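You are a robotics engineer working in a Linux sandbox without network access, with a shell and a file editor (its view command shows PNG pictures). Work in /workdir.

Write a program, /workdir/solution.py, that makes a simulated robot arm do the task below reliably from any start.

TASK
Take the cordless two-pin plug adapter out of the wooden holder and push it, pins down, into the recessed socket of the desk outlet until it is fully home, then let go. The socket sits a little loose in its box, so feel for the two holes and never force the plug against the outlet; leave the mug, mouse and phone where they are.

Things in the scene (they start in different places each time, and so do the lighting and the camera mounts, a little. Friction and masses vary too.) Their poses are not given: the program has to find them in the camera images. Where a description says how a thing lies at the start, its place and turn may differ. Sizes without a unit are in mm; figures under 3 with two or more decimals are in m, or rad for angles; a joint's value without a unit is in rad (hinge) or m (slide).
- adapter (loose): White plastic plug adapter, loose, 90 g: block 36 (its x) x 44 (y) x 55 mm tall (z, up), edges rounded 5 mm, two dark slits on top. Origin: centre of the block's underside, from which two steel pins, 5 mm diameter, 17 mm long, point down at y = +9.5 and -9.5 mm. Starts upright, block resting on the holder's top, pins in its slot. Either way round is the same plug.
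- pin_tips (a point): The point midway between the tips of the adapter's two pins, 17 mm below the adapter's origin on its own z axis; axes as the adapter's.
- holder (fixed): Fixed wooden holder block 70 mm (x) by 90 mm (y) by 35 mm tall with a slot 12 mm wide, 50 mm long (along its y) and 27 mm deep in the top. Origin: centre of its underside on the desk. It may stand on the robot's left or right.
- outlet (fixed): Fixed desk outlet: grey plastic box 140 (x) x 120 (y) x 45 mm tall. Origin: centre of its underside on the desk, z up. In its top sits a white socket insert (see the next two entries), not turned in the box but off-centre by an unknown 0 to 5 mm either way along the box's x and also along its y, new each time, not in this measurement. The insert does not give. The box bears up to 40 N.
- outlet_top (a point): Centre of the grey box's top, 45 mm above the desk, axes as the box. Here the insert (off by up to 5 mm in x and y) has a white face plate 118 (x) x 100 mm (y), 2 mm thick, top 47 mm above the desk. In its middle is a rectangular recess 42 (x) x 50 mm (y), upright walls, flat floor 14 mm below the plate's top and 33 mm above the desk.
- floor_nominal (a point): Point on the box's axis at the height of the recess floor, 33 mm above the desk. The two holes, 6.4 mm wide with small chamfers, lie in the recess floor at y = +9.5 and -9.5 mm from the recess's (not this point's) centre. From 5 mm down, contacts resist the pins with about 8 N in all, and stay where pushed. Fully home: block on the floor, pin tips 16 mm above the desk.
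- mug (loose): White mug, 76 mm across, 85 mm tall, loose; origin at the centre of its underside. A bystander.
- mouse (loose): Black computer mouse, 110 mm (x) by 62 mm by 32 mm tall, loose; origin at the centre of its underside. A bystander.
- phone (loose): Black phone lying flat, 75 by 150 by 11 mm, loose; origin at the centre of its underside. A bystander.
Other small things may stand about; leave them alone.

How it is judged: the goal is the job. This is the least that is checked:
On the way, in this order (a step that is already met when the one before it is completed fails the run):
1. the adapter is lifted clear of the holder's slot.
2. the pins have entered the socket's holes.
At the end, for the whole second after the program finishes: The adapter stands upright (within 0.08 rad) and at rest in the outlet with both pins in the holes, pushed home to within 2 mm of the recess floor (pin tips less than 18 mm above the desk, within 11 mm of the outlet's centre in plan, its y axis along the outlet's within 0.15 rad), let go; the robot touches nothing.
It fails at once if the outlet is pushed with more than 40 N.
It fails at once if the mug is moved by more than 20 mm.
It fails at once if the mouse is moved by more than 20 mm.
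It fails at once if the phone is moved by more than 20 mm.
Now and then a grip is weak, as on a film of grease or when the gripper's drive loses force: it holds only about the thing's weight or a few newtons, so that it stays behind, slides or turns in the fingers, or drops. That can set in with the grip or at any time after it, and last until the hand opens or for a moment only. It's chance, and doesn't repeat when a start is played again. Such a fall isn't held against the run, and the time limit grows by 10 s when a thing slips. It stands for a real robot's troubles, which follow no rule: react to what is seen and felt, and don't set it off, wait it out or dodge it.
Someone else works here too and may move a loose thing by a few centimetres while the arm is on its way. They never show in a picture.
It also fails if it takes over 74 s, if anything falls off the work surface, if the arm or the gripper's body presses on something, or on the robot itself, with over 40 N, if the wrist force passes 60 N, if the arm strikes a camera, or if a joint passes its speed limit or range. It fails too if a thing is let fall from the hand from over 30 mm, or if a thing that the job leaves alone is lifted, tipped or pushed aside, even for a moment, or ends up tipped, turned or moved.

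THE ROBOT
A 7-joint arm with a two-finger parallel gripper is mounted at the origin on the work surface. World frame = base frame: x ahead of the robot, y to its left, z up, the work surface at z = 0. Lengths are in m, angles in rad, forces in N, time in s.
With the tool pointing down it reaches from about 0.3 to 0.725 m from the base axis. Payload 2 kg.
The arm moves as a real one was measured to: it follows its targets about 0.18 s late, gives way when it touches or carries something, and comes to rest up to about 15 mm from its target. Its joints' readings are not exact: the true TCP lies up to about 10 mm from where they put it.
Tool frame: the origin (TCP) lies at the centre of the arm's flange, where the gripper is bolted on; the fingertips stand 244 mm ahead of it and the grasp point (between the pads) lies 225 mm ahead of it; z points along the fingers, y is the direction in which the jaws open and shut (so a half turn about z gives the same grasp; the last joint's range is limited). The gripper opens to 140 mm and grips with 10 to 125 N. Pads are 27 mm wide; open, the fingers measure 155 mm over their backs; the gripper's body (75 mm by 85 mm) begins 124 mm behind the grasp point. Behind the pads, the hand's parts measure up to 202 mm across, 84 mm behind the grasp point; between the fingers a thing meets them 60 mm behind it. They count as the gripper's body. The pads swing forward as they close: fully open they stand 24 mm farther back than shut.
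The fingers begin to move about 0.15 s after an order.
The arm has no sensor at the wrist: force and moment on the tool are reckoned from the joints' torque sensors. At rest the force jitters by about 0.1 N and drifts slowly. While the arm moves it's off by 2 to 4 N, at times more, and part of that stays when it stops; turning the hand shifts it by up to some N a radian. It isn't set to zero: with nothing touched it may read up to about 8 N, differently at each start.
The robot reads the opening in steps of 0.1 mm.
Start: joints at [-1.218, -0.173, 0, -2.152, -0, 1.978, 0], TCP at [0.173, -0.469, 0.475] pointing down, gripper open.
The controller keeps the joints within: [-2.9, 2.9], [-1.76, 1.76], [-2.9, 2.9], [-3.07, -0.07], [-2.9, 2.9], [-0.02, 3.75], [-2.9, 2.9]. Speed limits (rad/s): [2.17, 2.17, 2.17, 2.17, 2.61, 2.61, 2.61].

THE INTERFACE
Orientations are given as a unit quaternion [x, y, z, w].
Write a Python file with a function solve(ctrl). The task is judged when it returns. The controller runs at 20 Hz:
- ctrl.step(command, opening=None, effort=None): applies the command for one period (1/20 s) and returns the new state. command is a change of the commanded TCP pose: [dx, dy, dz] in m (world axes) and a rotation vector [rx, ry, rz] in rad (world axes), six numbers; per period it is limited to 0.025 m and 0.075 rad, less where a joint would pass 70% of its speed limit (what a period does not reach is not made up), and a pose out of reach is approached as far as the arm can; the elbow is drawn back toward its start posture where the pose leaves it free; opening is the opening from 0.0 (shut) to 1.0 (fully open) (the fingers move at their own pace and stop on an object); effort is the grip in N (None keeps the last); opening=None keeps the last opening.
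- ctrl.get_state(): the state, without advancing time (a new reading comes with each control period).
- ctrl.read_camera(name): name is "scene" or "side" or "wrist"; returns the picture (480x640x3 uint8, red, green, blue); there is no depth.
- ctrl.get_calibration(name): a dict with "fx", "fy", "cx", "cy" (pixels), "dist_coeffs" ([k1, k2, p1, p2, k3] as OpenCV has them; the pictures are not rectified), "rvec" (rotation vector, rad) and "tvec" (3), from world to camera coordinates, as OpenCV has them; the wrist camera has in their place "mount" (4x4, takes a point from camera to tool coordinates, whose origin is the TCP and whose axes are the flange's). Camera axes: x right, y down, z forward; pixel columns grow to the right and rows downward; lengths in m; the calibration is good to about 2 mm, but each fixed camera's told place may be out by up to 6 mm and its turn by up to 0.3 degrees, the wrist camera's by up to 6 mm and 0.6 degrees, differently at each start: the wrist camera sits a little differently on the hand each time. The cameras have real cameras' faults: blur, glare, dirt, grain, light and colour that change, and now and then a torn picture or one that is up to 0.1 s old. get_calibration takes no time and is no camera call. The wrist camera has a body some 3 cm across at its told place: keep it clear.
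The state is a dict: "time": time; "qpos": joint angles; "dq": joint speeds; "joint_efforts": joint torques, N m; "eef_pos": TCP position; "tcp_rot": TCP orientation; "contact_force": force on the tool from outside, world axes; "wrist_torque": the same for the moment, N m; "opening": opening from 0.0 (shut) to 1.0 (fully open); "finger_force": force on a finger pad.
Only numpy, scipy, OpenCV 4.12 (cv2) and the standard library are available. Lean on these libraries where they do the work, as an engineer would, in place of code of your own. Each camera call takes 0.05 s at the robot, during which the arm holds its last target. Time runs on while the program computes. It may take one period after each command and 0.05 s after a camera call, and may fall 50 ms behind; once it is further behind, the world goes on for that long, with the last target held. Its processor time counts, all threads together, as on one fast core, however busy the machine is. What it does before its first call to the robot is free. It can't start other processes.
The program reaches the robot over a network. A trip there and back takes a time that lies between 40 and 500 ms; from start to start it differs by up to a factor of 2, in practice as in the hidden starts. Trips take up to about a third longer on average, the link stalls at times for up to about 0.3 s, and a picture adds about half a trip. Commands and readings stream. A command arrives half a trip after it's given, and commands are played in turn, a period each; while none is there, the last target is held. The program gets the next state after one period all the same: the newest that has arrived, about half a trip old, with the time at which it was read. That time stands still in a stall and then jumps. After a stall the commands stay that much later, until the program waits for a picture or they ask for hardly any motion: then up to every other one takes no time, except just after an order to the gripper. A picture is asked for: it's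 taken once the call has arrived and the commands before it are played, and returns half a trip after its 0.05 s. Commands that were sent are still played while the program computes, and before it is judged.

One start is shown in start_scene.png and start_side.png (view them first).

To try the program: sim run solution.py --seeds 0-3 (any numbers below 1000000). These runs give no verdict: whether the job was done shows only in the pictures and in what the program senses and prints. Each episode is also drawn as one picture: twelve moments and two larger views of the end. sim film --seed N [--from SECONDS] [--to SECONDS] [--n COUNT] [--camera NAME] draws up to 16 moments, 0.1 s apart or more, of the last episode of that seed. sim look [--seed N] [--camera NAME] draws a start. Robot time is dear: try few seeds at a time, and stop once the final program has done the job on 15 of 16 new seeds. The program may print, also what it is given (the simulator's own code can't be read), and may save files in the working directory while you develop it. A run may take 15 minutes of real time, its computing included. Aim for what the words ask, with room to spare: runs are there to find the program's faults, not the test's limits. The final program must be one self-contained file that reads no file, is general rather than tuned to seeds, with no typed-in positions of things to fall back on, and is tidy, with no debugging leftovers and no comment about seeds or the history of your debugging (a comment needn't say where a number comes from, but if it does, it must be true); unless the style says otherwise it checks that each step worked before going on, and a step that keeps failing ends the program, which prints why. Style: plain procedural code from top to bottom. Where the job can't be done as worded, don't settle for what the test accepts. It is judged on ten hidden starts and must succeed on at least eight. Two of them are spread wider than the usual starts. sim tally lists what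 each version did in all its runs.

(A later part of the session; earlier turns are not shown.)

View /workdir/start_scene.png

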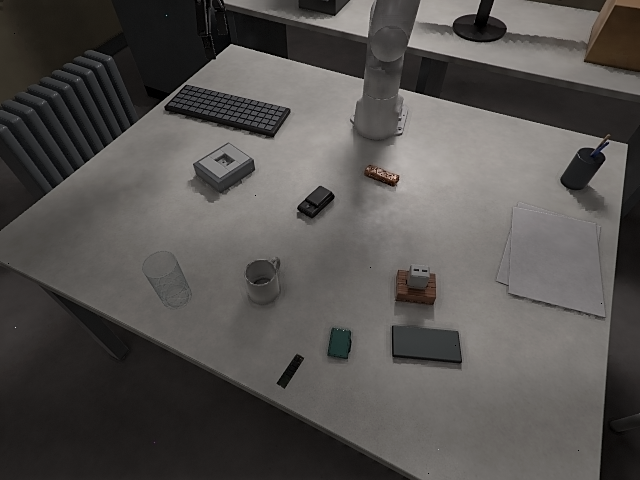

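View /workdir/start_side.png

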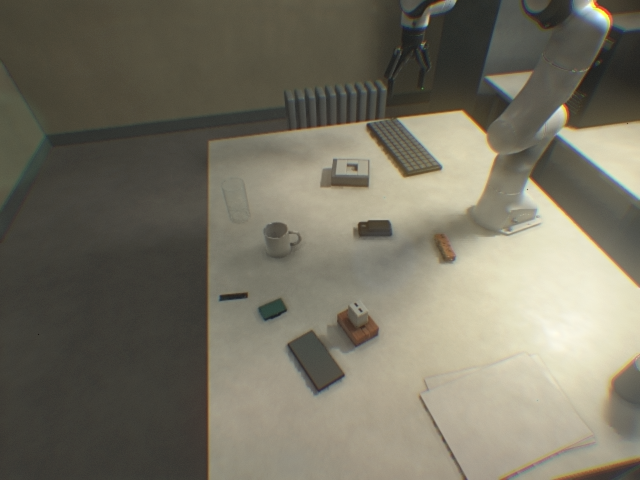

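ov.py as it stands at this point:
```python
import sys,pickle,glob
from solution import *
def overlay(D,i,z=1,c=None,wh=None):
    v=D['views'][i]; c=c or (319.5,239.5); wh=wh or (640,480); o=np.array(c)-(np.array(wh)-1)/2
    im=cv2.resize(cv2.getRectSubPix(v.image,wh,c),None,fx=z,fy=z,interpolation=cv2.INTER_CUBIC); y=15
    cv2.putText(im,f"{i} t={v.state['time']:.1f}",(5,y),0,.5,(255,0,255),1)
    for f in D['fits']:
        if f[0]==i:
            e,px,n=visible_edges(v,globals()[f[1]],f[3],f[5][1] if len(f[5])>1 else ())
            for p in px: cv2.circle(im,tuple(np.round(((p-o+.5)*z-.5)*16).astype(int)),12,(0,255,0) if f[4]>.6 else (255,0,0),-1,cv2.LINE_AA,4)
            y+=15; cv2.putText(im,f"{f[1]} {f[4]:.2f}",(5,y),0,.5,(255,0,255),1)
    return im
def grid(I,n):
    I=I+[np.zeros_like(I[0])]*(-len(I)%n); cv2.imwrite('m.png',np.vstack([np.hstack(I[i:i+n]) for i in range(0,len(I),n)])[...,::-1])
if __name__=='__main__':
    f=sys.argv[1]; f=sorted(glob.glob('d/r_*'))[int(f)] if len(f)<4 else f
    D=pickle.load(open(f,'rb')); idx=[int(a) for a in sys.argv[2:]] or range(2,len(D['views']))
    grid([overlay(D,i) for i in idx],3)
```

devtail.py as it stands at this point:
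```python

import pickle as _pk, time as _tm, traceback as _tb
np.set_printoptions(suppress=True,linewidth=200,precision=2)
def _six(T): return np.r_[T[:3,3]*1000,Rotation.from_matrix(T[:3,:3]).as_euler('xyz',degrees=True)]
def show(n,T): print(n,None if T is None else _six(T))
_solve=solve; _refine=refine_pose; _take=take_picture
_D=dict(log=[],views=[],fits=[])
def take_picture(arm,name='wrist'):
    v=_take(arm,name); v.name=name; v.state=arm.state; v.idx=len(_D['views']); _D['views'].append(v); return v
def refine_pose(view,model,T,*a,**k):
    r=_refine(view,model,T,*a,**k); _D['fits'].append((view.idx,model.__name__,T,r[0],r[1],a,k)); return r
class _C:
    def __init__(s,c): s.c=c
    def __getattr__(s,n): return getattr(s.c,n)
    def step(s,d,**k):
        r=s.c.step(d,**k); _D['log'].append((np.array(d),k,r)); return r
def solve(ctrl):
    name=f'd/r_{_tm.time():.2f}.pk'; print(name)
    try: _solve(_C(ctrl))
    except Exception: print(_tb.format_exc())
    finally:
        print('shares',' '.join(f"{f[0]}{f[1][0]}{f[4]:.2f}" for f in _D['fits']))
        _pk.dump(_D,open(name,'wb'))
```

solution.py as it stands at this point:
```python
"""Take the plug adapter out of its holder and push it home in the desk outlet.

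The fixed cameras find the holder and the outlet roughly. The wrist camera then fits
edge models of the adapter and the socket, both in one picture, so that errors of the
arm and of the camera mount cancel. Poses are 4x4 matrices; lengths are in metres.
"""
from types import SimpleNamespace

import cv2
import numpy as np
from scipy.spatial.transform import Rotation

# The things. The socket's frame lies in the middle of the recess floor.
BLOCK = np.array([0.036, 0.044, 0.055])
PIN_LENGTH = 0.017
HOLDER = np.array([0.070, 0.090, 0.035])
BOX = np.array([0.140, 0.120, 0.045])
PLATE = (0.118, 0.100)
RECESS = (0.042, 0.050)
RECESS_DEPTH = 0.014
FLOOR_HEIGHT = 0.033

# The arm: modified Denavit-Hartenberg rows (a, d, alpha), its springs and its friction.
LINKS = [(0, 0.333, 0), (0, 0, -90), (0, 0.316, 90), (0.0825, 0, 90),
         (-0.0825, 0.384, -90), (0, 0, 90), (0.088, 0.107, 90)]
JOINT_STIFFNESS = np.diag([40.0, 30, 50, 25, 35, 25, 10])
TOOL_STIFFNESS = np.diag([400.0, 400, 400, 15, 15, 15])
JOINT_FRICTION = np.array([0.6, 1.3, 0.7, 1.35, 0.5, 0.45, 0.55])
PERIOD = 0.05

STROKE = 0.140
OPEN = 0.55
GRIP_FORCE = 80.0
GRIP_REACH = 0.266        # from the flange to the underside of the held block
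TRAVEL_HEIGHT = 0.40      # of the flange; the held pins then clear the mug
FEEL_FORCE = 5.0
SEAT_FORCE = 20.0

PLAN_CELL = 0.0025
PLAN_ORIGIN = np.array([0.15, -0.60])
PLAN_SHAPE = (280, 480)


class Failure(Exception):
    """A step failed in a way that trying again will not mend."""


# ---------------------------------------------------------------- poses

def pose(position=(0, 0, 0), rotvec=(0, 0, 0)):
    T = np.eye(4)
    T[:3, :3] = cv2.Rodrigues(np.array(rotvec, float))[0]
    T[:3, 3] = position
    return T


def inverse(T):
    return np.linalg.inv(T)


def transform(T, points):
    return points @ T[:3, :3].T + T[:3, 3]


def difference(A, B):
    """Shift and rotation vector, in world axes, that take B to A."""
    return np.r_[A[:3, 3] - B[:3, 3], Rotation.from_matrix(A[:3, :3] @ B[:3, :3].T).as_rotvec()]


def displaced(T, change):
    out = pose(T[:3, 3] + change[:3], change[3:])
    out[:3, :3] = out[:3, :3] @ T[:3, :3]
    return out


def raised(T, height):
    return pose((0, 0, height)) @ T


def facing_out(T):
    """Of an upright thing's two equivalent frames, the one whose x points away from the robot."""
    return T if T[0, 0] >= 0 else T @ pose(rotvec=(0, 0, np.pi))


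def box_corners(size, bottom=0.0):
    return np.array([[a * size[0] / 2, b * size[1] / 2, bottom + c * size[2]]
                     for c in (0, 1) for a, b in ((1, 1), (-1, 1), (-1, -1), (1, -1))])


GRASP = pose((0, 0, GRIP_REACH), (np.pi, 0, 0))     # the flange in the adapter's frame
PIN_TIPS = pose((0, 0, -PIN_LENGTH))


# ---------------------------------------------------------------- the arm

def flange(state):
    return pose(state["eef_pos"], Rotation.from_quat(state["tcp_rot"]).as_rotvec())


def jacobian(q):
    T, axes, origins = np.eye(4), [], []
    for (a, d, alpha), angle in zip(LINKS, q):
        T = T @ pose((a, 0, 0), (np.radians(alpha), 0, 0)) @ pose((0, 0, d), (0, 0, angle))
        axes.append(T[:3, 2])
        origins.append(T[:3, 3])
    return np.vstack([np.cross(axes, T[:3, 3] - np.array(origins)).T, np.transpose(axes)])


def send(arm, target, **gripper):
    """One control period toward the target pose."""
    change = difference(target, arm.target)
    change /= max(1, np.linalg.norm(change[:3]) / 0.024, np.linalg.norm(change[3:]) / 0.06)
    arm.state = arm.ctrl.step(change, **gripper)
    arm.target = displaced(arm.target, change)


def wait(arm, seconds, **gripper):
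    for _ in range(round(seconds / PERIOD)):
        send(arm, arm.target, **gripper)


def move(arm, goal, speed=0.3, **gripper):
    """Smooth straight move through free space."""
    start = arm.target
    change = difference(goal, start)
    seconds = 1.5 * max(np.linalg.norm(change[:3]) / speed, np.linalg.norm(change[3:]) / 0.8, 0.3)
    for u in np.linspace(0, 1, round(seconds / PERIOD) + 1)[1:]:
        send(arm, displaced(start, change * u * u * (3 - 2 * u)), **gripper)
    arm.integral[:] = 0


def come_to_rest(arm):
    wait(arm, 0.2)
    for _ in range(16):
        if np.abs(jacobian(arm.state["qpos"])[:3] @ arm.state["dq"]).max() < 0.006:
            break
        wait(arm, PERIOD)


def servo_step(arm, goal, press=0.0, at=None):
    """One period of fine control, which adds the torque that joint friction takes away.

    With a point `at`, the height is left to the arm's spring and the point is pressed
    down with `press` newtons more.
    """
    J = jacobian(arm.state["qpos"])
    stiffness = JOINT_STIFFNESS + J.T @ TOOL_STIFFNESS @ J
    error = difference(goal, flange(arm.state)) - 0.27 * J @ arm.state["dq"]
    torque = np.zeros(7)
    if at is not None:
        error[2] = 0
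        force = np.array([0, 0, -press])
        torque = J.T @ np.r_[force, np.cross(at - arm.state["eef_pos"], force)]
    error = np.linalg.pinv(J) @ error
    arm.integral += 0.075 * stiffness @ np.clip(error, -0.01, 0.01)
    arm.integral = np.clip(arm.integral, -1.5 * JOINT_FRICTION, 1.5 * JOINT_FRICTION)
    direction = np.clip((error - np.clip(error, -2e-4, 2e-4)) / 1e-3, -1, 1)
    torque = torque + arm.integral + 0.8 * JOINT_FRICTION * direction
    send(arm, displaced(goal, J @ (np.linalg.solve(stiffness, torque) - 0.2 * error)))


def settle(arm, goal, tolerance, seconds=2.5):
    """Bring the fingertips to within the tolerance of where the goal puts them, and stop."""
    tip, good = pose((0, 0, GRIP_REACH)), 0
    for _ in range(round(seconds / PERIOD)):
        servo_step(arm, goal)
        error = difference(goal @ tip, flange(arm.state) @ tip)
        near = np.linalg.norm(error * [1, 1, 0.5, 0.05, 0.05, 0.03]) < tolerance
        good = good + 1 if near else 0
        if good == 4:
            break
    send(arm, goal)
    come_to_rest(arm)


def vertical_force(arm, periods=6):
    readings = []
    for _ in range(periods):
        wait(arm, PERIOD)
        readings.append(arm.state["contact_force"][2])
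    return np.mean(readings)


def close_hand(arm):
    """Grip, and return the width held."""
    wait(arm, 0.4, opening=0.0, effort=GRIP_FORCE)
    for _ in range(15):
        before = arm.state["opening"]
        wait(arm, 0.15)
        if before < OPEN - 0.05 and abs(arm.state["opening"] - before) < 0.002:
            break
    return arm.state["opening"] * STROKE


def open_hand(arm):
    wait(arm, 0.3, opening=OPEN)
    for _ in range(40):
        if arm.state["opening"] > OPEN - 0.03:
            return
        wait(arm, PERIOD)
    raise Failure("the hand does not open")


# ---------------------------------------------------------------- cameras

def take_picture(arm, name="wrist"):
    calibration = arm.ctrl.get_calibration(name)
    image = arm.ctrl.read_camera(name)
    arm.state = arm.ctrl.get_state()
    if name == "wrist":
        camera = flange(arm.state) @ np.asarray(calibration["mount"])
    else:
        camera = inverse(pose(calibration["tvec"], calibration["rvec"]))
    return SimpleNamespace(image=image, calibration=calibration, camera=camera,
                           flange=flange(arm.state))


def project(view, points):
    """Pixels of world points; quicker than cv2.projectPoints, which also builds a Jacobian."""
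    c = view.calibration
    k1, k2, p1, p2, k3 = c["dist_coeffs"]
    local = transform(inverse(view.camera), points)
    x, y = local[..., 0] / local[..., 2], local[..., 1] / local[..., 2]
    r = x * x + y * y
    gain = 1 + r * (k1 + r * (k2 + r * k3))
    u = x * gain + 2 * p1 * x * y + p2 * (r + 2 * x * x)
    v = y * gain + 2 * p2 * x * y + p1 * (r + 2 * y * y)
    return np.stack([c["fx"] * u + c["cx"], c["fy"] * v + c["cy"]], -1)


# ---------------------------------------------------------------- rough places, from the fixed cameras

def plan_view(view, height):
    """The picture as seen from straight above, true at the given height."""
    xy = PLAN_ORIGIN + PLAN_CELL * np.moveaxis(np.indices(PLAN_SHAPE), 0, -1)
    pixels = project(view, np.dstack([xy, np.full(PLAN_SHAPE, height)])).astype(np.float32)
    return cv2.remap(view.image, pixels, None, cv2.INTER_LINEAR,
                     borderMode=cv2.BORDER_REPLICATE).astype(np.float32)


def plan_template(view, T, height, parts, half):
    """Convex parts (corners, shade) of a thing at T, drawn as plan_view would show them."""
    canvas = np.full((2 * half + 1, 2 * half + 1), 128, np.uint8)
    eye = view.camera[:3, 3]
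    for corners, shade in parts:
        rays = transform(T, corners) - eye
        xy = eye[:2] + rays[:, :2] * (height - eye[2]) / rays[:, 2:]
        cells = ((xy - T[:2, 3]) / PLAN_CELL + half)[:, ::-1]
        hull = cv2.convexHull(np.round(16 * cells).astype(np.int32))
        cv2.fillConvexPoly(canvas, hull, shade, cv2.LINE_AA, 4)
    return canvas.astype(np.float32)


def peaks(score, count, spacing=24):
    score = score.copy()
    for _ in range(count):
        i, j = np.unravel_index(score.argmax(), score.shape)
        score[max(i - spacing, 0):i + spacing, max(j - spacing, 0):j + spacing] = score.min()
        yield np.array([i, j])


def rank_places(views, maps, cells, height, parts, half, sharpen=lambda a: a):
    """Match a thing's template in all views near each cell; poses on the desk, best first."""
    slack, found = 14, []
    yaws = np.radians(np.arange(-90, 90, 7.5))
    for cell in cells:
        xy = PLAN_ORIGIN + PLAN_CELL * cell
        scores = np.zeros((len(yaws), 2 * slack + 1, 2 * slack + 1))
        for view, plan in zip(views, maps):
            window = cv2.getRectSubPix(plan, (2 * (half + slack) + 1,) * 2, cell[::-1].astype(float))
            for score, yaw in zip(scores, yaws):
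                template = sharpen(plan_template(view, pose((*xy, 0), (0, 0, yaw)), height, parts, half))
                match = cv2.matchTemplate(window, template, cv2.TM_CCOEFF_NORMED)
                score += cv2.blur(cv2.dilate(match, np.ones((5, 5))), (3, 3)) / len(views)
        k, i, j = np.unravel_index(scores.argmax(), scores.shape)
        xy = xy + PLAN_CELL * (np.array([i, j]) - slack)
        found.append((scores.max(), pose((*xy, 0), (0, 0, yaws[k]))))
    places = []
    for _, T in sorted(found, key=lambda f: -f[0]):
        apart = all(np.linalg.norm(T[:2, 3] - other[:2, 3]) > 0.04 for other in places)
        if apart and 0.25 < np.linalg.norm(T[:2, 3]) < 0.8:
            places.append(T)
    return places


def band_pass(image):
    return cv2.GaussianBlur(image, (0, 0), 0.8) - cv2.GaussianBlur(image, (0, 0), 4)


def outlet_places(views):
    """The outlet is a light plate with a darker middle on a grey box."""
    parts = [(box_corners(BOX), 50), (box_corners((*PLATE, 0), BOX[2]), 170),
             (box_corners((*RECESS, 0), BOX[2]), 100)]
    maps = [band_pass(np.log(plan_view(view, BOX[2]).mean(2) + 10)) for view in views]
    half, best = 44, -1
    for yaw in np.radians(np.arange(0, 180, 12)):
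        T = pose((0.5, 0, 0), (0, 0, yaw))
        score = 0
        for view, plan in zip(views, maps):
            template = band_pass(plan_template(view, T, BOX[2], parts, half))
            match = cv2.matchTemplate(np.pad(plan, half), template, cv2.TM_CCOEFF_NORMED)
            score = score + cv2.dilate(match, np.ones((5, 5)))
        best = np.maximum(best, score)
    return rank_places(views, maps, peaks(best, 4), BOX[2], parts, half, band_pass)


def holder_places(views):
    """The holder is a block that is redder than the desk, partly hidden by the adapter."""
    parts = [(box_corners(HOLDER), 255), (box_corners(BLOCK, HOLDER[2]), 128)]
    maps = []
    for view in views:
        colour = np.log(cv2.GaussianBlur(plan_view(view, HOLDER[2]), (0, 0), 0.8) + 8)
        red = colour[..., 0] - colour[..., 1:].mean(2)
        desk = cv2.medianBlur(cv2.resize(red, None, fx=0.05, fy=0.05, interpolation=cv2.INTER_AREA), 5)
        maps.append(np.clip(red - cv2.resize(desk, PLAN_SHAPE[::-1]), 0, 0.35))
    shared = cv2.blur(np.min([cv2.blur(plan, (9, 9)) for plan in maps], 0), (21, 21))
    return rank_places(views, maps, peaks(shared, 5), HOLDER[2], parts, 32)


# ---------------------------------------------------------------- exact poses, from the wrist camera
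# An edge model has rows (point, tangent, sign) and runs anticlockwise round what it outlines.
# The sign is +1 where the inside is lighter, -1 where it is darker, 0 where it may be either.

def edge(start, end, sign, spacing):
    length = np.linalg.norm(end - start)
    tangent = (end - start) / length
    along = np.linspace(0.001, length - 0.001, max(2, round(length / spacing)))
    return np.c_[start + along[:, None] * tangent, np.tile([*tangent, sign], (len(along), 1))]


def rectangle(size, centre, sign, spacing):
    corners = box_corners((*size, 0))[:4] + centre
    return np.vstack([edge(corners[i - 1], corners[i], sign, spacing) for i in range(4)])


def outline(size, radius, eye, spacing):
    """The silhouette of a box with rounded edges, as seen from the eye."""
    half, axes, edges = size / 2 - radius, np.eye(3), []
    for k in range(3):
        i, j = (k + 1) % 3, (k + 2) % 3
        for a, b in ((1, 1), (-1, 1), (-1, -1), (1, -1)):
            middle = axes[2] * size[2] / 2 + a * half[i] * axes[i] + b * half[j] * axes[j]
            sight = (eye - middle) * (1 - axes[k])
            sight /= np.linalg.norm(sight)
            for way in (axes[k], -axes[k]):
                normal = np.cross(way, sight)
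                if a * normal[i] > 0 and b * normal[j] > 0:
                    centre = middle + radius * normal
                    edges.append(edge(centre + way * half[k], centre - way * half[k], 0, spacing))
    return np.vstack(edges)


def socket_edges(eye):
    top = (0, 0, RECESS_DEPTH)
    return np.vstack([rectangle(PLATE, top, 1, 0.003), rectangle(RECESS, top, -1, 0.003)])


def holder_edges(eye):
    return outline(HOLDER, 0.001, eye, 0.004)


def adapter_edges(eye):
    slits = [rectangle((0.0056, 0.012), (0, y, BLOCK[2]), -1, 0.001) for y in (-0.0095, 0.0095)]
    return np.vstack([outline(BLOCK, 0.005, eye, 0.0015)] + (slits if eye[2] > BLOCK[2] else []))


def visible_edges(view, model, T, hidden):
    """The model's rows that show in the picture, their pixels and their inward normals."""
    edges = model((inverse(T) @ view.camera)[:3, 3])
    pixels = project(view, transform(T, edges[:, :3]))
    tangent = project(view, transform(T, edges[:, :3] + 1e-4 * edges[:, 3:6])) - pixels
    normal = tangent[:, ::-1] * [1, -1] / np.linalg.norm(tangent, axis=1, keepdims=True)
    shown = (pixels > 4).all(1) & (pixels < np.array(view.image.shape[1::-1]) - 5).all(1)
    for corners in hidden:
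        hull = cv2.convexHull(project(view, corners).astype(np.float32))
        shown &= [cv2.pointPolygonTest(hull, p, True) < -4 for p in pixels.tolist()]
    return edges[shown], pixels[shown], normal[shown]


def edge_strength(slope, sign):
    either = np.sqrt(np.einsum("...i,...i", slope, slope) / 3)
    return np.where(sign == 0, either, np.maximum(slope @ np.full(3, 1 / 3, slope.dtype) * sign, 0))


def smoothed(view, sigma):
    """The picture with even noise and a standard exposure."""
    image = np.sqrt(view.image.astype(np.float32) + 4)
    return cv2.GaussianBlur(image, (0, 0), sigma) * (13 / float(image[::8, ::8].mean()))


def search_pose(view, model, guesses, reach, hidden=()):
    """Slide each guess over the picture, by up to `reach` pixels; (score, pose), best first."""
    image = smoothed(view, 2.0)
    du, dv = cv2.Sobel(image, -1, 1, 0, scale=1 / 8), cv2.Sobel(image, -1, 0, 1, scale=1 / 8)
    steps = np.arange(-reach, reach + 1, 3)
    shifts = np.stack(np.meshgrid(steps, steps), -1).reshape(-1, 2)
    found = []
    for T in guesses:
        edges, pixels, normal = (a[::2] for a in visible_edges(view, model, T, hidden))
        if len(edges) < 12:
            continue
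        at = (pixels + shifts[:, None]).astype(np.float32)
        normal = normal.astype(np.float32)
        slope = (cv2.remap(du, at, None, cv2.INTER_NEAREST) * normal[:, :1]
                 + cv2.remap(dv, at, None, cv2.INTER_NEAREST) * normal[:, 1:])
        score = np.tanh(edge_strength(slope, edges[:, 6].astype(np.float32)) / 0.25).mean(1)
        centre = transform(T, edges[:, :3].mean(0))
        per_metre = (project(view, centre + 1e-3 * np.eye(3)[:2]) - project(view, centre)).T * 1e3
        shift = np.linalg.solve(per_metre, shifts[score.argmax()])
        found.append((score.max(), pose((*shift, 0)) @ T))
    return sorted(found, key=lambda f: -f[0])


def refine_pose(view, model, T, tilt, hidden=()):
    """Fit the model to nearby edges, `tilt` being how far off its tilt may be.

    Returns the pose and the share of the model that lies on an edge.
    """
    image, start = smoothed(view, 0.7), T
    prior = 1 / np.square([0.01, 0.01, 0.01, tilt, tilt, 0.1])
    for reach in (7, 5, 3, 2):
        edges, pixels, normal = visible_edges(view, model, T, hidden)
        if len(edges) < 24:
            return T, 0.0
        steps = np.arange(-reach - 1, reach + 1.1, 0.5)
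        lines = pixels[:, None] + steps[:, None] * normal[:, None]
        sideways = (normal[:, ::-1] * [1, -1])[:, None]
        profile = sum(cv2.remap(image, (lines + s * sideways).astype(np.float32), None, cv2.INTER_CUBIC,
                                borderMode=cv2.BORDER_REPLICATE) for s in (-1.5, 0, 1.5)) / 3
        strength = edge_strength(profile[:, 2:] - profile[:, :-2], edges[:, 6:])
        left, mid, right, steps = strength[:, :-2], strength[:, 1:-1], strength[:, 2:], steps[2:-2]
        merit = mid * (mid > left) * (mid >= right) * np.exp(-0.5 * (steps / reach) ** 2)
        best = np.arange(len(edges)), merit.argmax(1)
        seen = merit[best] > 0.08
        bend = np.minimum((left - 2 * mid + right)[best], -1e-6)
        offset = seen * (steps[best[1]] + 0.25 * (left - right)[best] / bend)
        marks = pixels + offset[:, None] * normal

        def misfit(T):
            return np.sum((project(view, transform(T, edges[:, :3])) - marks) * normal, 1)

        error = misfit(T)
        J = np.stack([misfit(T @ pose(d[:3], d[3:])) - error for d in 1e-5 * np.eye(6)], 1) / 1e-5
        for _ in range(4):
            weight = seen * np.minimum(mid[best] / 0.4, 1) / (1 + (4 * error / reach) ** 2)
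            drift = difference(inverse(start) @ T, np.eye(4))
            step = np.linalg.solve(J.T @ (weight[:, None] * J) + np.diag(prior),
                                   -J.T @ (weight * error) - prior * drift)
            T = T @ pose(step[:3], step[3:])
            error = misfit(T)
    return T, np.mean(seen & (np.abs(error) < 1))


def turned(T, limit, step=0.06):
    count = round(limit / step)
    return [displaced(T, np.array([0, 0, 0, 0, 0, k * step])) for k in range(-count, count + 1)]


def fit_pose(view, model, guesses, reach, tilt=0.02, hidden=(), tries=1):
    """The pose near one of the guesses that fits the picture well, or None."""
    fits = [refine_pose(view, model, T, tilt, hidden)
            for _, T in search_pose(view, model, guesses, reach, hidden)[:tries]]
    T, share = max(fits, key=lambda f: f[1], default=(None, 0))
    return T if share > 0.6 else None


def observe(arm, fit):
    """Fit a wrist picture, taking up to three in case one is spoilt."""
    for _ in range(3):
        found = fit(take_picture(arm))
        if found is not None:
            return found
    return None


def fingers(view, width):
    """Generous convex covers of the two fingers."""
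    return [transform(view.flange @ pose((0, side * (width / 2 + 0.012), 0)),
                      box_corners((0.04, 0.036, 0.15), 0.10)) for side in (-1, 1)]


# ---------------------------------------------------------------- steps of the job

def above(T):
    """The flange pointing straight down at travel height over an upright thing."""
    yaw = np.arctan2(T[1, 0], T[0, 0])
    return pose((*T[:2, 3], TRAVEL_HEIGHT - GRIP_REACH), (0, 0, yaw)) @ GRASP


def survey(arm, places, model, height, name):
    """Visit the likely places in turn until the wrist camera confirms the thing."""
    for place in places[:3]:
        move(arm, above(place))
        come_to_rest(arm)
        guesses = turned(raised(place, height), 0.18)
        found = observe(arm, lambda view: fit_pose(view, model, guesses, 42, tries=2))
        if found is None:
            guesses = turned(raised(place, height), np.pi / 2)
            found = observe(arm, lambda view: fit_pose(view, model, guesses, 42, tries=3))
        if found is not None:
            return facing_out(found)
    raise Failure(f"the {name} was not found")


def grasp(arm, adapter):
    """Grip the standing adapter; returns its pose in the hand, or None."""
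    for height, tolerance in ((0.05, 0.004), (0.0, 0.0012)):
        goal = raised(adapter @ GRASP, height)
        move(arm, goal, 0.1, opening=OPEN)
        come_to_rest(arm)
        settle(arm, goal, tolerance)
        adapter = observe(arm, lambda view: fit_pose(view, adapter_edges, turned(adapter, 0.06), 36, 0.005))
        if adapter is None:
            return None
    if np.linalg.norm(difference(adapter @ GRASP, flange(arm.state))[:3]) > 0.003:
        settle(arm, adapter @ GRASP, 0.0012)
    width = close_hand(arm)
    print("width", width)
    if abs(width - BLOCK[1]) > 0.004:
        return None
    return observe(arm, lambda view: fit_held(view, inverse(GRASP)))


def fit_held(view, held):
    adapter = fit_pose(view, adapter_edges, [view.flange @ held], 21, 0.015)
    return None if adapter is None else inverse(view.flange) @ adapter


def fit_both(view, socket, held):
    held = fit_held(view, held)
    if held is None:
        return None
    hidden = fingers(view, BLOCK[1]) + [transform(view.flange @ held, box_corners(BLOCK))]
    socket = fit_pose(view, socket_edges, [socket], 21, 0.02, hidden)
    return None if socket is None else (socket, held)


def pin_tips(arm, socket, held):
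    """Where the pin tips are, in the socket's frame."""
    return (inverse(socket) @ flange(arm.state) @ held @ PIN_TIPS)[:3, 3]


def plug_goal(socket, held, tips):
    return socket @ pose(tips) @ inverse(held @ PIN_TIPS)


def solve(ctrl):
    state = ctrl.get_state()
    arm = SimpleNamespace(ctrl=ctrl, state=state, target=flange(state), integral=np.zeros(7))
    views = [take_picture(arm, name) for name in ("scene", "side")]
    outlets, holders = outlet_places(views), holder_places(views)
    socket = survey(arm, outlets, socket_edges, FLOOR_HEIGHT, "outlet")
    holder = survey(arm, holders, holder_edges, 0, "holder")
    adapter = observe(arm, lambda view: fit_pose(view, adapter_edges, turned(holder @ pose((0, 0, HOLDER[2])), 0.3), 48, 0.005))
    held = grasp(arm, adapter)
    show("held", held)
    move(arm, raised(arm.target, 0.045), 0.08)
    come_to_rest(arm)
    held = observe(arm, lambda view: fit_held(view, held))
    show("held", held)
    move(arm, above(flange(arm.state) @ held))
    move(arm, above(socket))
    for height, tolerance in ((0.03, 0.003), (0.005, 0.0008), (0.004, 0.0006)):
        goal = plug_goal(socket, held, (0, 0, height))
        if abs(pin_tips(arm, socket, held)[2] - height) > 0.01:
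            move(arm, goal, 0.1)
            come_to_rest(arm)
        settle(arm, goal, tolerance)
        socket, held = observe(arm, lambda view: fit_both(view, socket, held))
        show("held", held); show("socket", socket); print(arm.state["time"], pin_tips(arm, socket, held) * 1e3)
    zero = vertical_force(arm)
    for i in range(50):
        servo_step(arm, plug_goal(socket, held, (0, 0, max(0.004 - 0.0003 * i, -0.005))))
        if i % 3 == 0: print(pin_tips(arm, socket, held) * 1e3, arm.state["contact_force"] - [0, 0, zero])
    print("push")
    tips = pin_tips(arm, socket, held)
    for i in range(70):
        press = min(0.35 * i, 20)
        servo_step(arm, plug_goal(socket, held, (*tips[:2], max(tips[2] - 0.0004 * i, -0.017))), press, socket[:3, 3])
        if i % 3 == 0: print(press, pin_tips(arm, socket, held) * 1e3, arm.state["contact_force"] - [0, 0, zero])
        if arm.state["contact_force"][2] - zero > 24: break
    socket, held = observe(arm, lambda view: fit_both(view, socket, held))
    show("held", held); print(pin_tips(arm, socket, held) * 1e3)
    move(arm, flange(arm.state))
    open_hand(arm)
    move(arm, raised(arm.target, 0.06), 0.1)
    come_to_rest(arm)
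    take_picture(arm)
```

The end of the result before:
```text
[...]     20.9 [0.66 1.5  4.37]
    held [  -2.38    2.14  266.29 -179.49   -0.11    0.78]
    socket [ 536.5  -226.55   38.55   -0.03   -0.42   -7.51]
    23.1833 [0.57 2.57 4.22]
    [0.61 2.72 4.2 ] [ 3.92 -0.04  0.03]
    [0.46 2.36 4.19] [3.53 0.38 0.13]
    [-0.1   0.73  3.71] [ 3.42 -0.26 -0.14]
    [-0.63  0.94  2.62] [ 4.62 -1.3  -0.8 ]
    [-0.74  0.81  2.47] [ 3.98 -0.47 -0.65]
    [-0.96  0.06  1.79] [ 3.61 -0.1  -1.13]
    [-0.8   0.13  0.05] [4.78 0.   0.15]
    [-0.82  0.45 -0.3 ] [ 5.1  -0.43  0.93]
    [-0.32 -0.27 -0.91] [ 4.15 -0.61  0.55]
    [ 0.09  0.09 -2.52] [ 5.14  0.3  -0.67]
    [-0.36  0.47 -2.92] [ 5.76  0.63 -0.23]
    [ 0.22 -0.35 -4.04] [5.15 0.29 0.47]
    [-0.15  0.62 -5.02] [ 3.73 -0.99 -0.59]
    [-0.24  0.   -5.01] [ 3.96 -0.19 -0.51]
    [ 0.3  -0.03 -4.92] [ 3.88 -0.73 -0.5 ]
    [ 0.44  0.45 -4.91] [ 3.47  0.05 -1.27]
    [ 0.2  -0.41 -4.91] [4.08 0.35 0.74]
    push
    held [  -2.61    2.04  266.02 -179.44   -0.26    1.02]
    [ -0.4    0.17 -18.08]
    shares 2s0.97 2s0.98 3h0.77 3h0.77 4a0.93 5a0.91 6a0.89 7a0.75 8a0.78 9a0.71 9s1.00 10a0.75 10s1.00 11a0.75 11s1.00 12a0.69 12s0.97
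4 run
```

```bash
cd /workdir; ls d/r_*; python3 - <<'E'
from ov import *
np.set_printoptions(suppress=True,linewidth=200,precision=2)
A=pickle.load(open('d/r_1799216179.86.pk','rb'));B=pickle.load(open('d/r_1799216179.60.pk','rb'))
grid([overlay(A,i) for i in(6,7,8)]+[overlay(B,i) for i in(7,8,9,11,12,13)],3)
for d,k,s in A['log'][-60::2]: print(round(s['time'],2),s['eef_pos']*1e3,round(s['opening']*140,1),round(s['finger_force'],1),s['contact_force'])
for d,k,s in B['log'][-130::3]: print(round(s['time'],2),s['eef_pos']*1e3,round(s['opening']*140,1),round(s['finger_force'],1),s['contact_force'])
E
```

View /workdir/m.png

```text
d/r_1799216100.06.pk
d/r_1799216179.46.pk
d/r_1799216179.60.pk
d/r_1799216179.86.pk
13.63 [ 517.76 -229.77  304.32] 77.0 0.0 [-0.61 -1.3   1.52]
13.73 [ 517.05 -231.14  304.69] 77.0 0.0 [-1.54 -1.77 -0.3 ]
13.83 [ 516.56 -232.27  304.87] 77.0 0.0 [-0.14 -1.25  0.88]
13.94 [ 516.21 -233.07  304.89] 77.0 0.0 [-0.78 -1.93 -0.74]
14.04 [ 516.28 -232.92  304.88] 77.0 0.0 [ 0.23 -1.44 -0.48]
14.13 [ 516.68 -232.05  304.89] 77.0 0.0 [-0.78 -2.95 -1.12]
14.22 [ 517.05 -231.22  304.88] 77.0 0.0 [-2.8  -2.84  0.05]
14.33 [ 517.43 -230.26  304.82] 77.0 0.0 [-0.92 -2.86  1.02]
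14.44 [ 517.57 -229.65  304.65] 77.0 0.0 [-0.55 -2.74 -0.31]
14.53 [ 517.23 -230.12  304.48] 77.0 0.0 [-1.18 -2.01  0.11]
14.64 [ 516.74 -231.13  304.43] 77.0 0.0 [-1.75 -1.72 -2.12]
15.1 [ 517.36 -229.77  304.42] 77.0 0.0 [-0.11 -2.84 -0.59]
15.19 [ 517.29 -229.88  304.42] 77.0 0.0 [-0.15 -2.92 -0.68]
15.3 [ 517.25 -229.97  304.4 ] 71.1 0.0 [-0.12 -3.07 -0.71]
15.4 [ 517.25 -230.01  304.41] 46.3 1.6 [-0.14 -0.02  2.09]
15.49 [ 517.5  -229.97  305.87] 41.5 79.8 [-0.4  -1.94 -0.14]
15.61 [ 517.46 -229.99  305.22] 41.5 79.8 [-1.55 -1.73 -0.8 ]
15.9 [ 517.42 -230.05  305.  ] 43.7 10.3 [-1.42 -1.7  -0.  ]
15.99 [ 517.42 -230.06  305.01] 43.7 10.3 [-1.21 -1.79  0.29]
16.1 [ 517.4  -230.09  304.99] 43.7 10.3 [-1.56 -1.86  0.35]
16.2 [ 517.42 -230.08  305.16] 43.7 10.2 [-1.34 -1.76 -1.16]
16.31 [ 517.54 -230.12  307.19] 43.7 9.7 [-0.85 -2.39 -1.83]
16.39 [ 517.8  -230.23  311.37] 43.7 8.8 [ 0.28 -2.31 -1.06]
16.5 [ 518.11 -230.41  319.57] 43.7 7.2 [-1.42 -1.38 -1.86]
16.61 [ 518.16 -230.5   328.85] 43.4 10.1 [-0.64 -1.99 -1.51]
16.7 [ 518.01 -230.32  335.83] 43.1 10.2 [-0.62 -1.79 -2.03]
16.81 [ 518.54 -231.74  345.89] 4.8 3.5 [ 0.51 -4.7   6.3 ]
16.9 [ 517.92 -232.86  353.14] 0.0 0.0 [-1.61 -1.67  0.53]
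17.0 [ 517.65 -231.88  352.93] 0.0 0.0 [-0.7  -3.19 -0.52]
17.11 [ 517.89 -230.83  352.13] 0.0 0.0 [-0.62 -1.72 -1.36]
30.71 [489.17 192.42 318.19] 41.7 79.9 [-0.73 -3.58 -1.74]
30.86 [489.36 192.77 317.57] 41.7 79.9 [-0.39 -4.21 -2.35]
31.01 [489.76 191.98 317.2 ] 41.7 79.9 [ 0.35 -4.36 -3.59]
31.15 [489.51 192.63 317.2 ] 41.7 79.9 [-0.94 -3.65 -2.27]
31.3 [489.43 192.8  317.2 ] 41.7 79.9 [-1.2  -4.24 -1.49]
31.46 [489.69 192.15 317.2 ] 41.7 79.9 [-0.62 -4.4  -2.49]
31.6 [489.53 192.6  317.22] 41.7 79.9 [-0.69 -5.06 -2.07]
31.75 [489.53 192.54 316.92] 41.7 79.9 [-1.09 -4.78 -2.21]
31.91 [489.83 191.86 314.97] 41.7 79.9 [ 0.5  -4.12 -1.22]
32.04 [489.88 192.   313.1 ] 41.7 79.9 [ 0.91 -5.15 -0.74]
32.2 [489.27 191.82 311.45] 41.7 79.9 [ 0.08 -4.66  1.51]
32.36 [489.38 191.84 311.29] 41.7 80.4 [-1.25 -4.86  4.53]
32.51 [489.38 191.86 311.21] 41.7 80.6 [-1.6  -5.13  6.62]
32.65 [489.37 191.84 310.94] 41.7 80.6 [-0.86 -4.3   6.7 ]
32.8 [489.66 191.97 310.04] 41.7 80.6 [-0.17 -4.3   5.34]
32.96 [490.01 192.09 307.9 ] 41.7 80.6 [-0.52 -3.58  6.  ]
33.1 [489.41 191.9  306.67] 41.7 80.6 [ 1.21 -3.14  6.92]
33.25 [489.68 192.04 304.94] 41.7 80.7 [ 2.51 -3.99  7.45]
33.41 [490.42 192.25 302.09] 41.7 80.7 [ 0.01 -2.81  6.63]
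33.56 [489.82 192.09 301.07] 41.7 80.7 [-0.14 -4.36  5.82]
33.69 [490.23 192.29 299.47] 41.7 80.9 [ 0.73 -4.73  8.84]
33.86 [490.56 192.3  299.38] 41.7 81.1 [ 0.71 -4.34 11.12]
33.94 [490.53 192.3  299.34] 41.7 81.1 [ 0.76 -4.33 11.96]
34.15 [490.5  192.31 299.32] 41.7 81.1 [ 0.72 -4.25 13.54]
34.31 [490.46 192.34 299.28] 41.7 81.2 [ 0.47 -3.94 14.41]
34.46 [490.42 192.36 299.23] 41.7 81.3 [ 0.86 -4.28 15.13]
34.6 [490.41 192.36 299.22] 41.7 81.4 [ 0.75 -4.1  16.03]
34.74 [490.43 192.31 299.22] 41.7 81.4 [ 0.35 -3.76 15.87]
34.89 [490.42 192.33 299.21] 41.7 81.4 [ 0.39 -4.08 16.3 ]
35.34 [490.4  192.35 299.2 ] 41.7 81.4 [ 0.45 -4.14 15.9 ]
35.49 [490.42 192.35 299.25] 41.7 81.5 [ 0.32 -3.9  15.77]
35.64 [490.44 192.35 299.46] 41.7 81.0 [ 0.96 -3.66  8.44]
35.79 [490.56 192.39 299.69] 41.7 80.4 [-0.13 -3.86  3.41]
35.94 [490.57 192.39 299.66] 45.7 0.0 [-0.03 -3.46 -0.25]
36.09 [490.64 192.21 299.59] 76.7 0.0 [ 0.6  -3.03  0.18]
36.24 [490.66 192.16 299.6 ] 77.0 0.0 [ 0.62 -2.89 -0.14]
36.39 [490.66 192.16 299.59] 77.0 0.0 [ 0.76 -2.59  0.18]
36.54 [491.05 192.3  301.17] 77.0 0.0 [ 0.43 -5.46 -2.01]
36.7 [492.11 192.59 311.2 ] 77.0 0.0 [ 0.5  -4.24  0.09]
36.84 [492.7  192.67 326.04] 77.0 0.0 [-0.7  -3.74 -0.7 ]
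37.0 [492.52 192.42 342.44] 77.0 0.0 [-0.27 -4.6  -1.57]
37.14 [491.99 192.13 352.17] 77.0 0.0 [-0.5  -3.45 -1.68]
37.19 [491.81 192.03 353.94] 77.0 0.0 [-0.55 -5.47 -0.11]
37.45 [491.45 191.9  354.98] 77.0 0.0 [-1.91 -4.68 -0.5 ]
```

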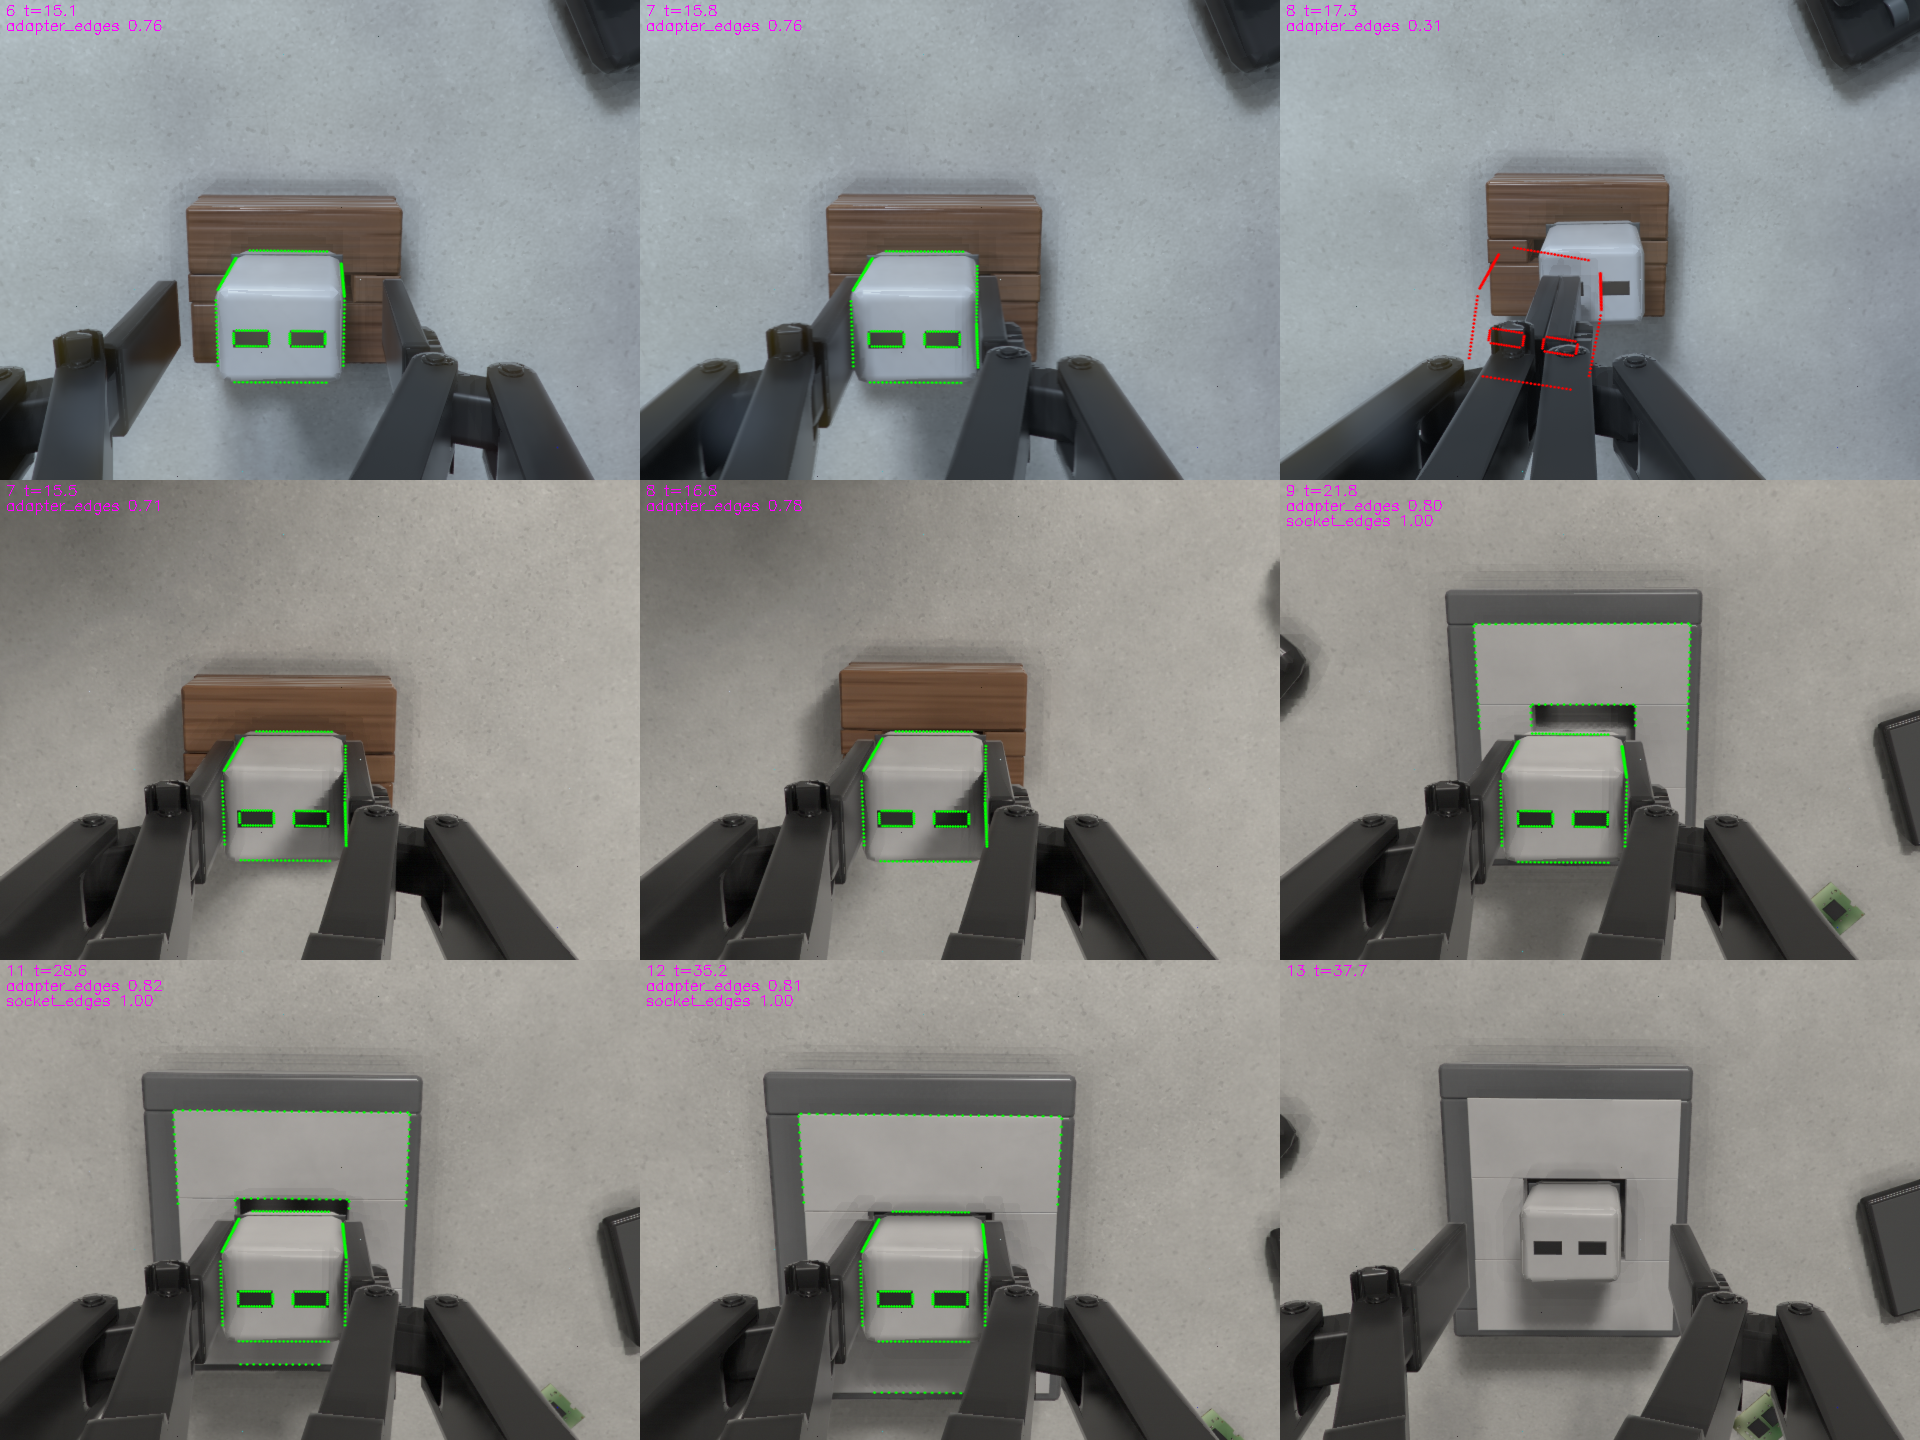

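```bash
cd /workdir; sed -i 's/{_tm.time():.2f}/{_tm.time():.5f}/' devtail.py; cat > cal.py <<'E'
from ov import *
import solution as S
np.set_printoptions(suppress=True,linewidth=200,precision=2)
def six(T): return np.r_[T[:3,3]*1000,Rotation.from_matrix(T[:3,:3]).as_euler('xyz',degrees=True)]
def slit(w,l,y): return lambda eye: np.vstack([rectangle((w,l),(0,s*y,.055),-1,.0007) for s in(-1,1)])
def resid(v,model,T):
    e,px,n=visible_edges(v,model,T,()); im=smoothed(v,.7); st=np.arange(-2.5,2.6,.1)
    p=cv2.remap(im,(px[:,None]+st[:,None]*n[:,None]).astype(np.float32),None,cv2.INTER_CUBIC).mean(2)
    g=-(p[:,10:]-p[:,:-10]); o=st[5:-5][g.argmax(1)]
    return o[abs(e[:,3])>.5].mean(),o[abs(e[:,4])>.5].mean()
for f in sorted(glob.glob('d/r_*')):
    D=pickle.load(open(f,'rb')); F=D['fits']; print(f)
    H=[x for x in F if x[1]=='holder_edges'][0][3]
    for i in (4,5,6):
        v=D['views'][i]; A=[x for x in F if x[0]==i][0][3]
        H,q=fit_pose(v,holder_edges,[H],15,.01,[transform(A,box_corners(BLOCK))]),0
        A0=A.copy(); A0[:3,:3]=H[:3,:3]; m=slit(.006,.012,.0095)
        B,q=refine_pose(v,m,A0,1e-4); print(' holder',i,six(inverse(H)@A),six(inverse(H)@B),q,np.round(resid(v,m,B),2))
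    if len(D['views'])>13:
      for i in (12,13):
        v=D['views'][i]; Sk=[x for x in F if x[1]=='socket_edges'][-1][3]
        Sk=fit_pose(v,socket_edges,[Sk],15,.02,[transform(Sk,box_corners(BLOCK))]+fingers(v,.044 if i==12 else .077))
        B,q=refine_pose(v,m,Sk,1e-4); print(' socket',i,six(inverse(Sk)@B),q,np.round(resid(v,m,B),2))
E
python3 cal.py
```

```text
d/r_1799216100.06.pk
 holder 4 [-5.3   5.18 34.54 -0.24 -0.43  0.23] [-6.29  5.48 36.18 -0.    0.    0.19] 1.0 [0.06 0.05]
 holder 5 [-0.56  5.12 36.4  -0.34 -0.71  0.11] [-1.55  5.46 37.11 -0.    0.    0.23] 1.0 [0.12 0.05]
 holder 6 [-0.42  5.1  36.24 -0.15 -1.03 -0.07] [-1.75  5.31 37.48 -0.   -0.    0.19] 1.0 [ 0.13 -0.11]
 socket 12 [-0.14 -0.52 -0.63 -0.    0.   -0.27] 1.0 [0.08 0.1 ]
 socket 13 [ 0.34  0.21 -1.07 -0.    0.   -0.31] 1.0 [0.06 0.09]
d/r_1799216179.46.pk
 holder 4 [-0.86 -4.07 38.92 -0.15 -0.32 -0.03] [-1.23 -3.94 38.26 -0.    0.   -0.25] 1.0 [0.06 0.01]
 holder 5 [-1.01 -3.61 40.04  0.18 -0.62  0.06] [-1.29 -3.94 38.61 -0.   -0.   -0.2 ] 1.0 [ 0.06 -0.08]
 holder 6 [ 0.07 -4.88 35.45 -0.26 -0.84  0.25] [-1.22 -4.5  37.2  -0.   -0.    0.31] 1.0 [ 0.16 -0.19]
 socket 12 [-0.66  0.12  0.36 -0.   -0.   -0.16] 1.0 [ 0.04 -0.11]
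 socket 13 [-0.47  0.51  0.7   0.   -0.   -0.41] 1.0 [ 0.01 -0.1 ]
d/r_1799216179.60.pk
 holder 4 [-0.03  2.22 34.01 -0.03 -0.35  0.23] [-0.99  2.51 36.43 -0.    0.    0.08] 1.0 [0.08 0.03]
 holder 5 [-0.45  2.36 36.4  -0.02 -0.59  0.4 ] [-1.28  2.36 36.87 -0.   -0.   -0.02] 1.0 [0.11 0.  ]
 holder 6 [-0.18  2.03 35.62  0.08 -0.92 -0.28] [-1.78  2.06 37.77 -0.   -0.   -0.26] 1.0 [ 0.12 -0.13]
 socket 12 [-1.11 -0.6  -0.19 -0.    0.   -0.04] 1.0 [0.08 0.05]
 socket 13 [ 1.33 -0.47 -1.53 -0.    0.   -0.07] 1.0 [0.13 0.01]
d/r_1799216179.86.pk
 holder 4 [-0.22 -2.01 35.59 -0.07 -0.3  -0.13] [-1.22 -1.71 37.76 -0.    0.   -0.1 ] 1.0 [0.09 0.07]
 holder 5 [-0.15 -2.32 35.23 -0.21 -0.44  0.02] [-0.96 -2.06 36.45 -0.    0.   -0.24] 1.0 [0.07 0.01]
 holder 6 [-0.   -2.46 35.02 -0.16 -0.79 -0.32] [-1.63 -2.14 37.5  -0.   -0.   -0.44] 1.0 [ 0.07 -0.19]
```

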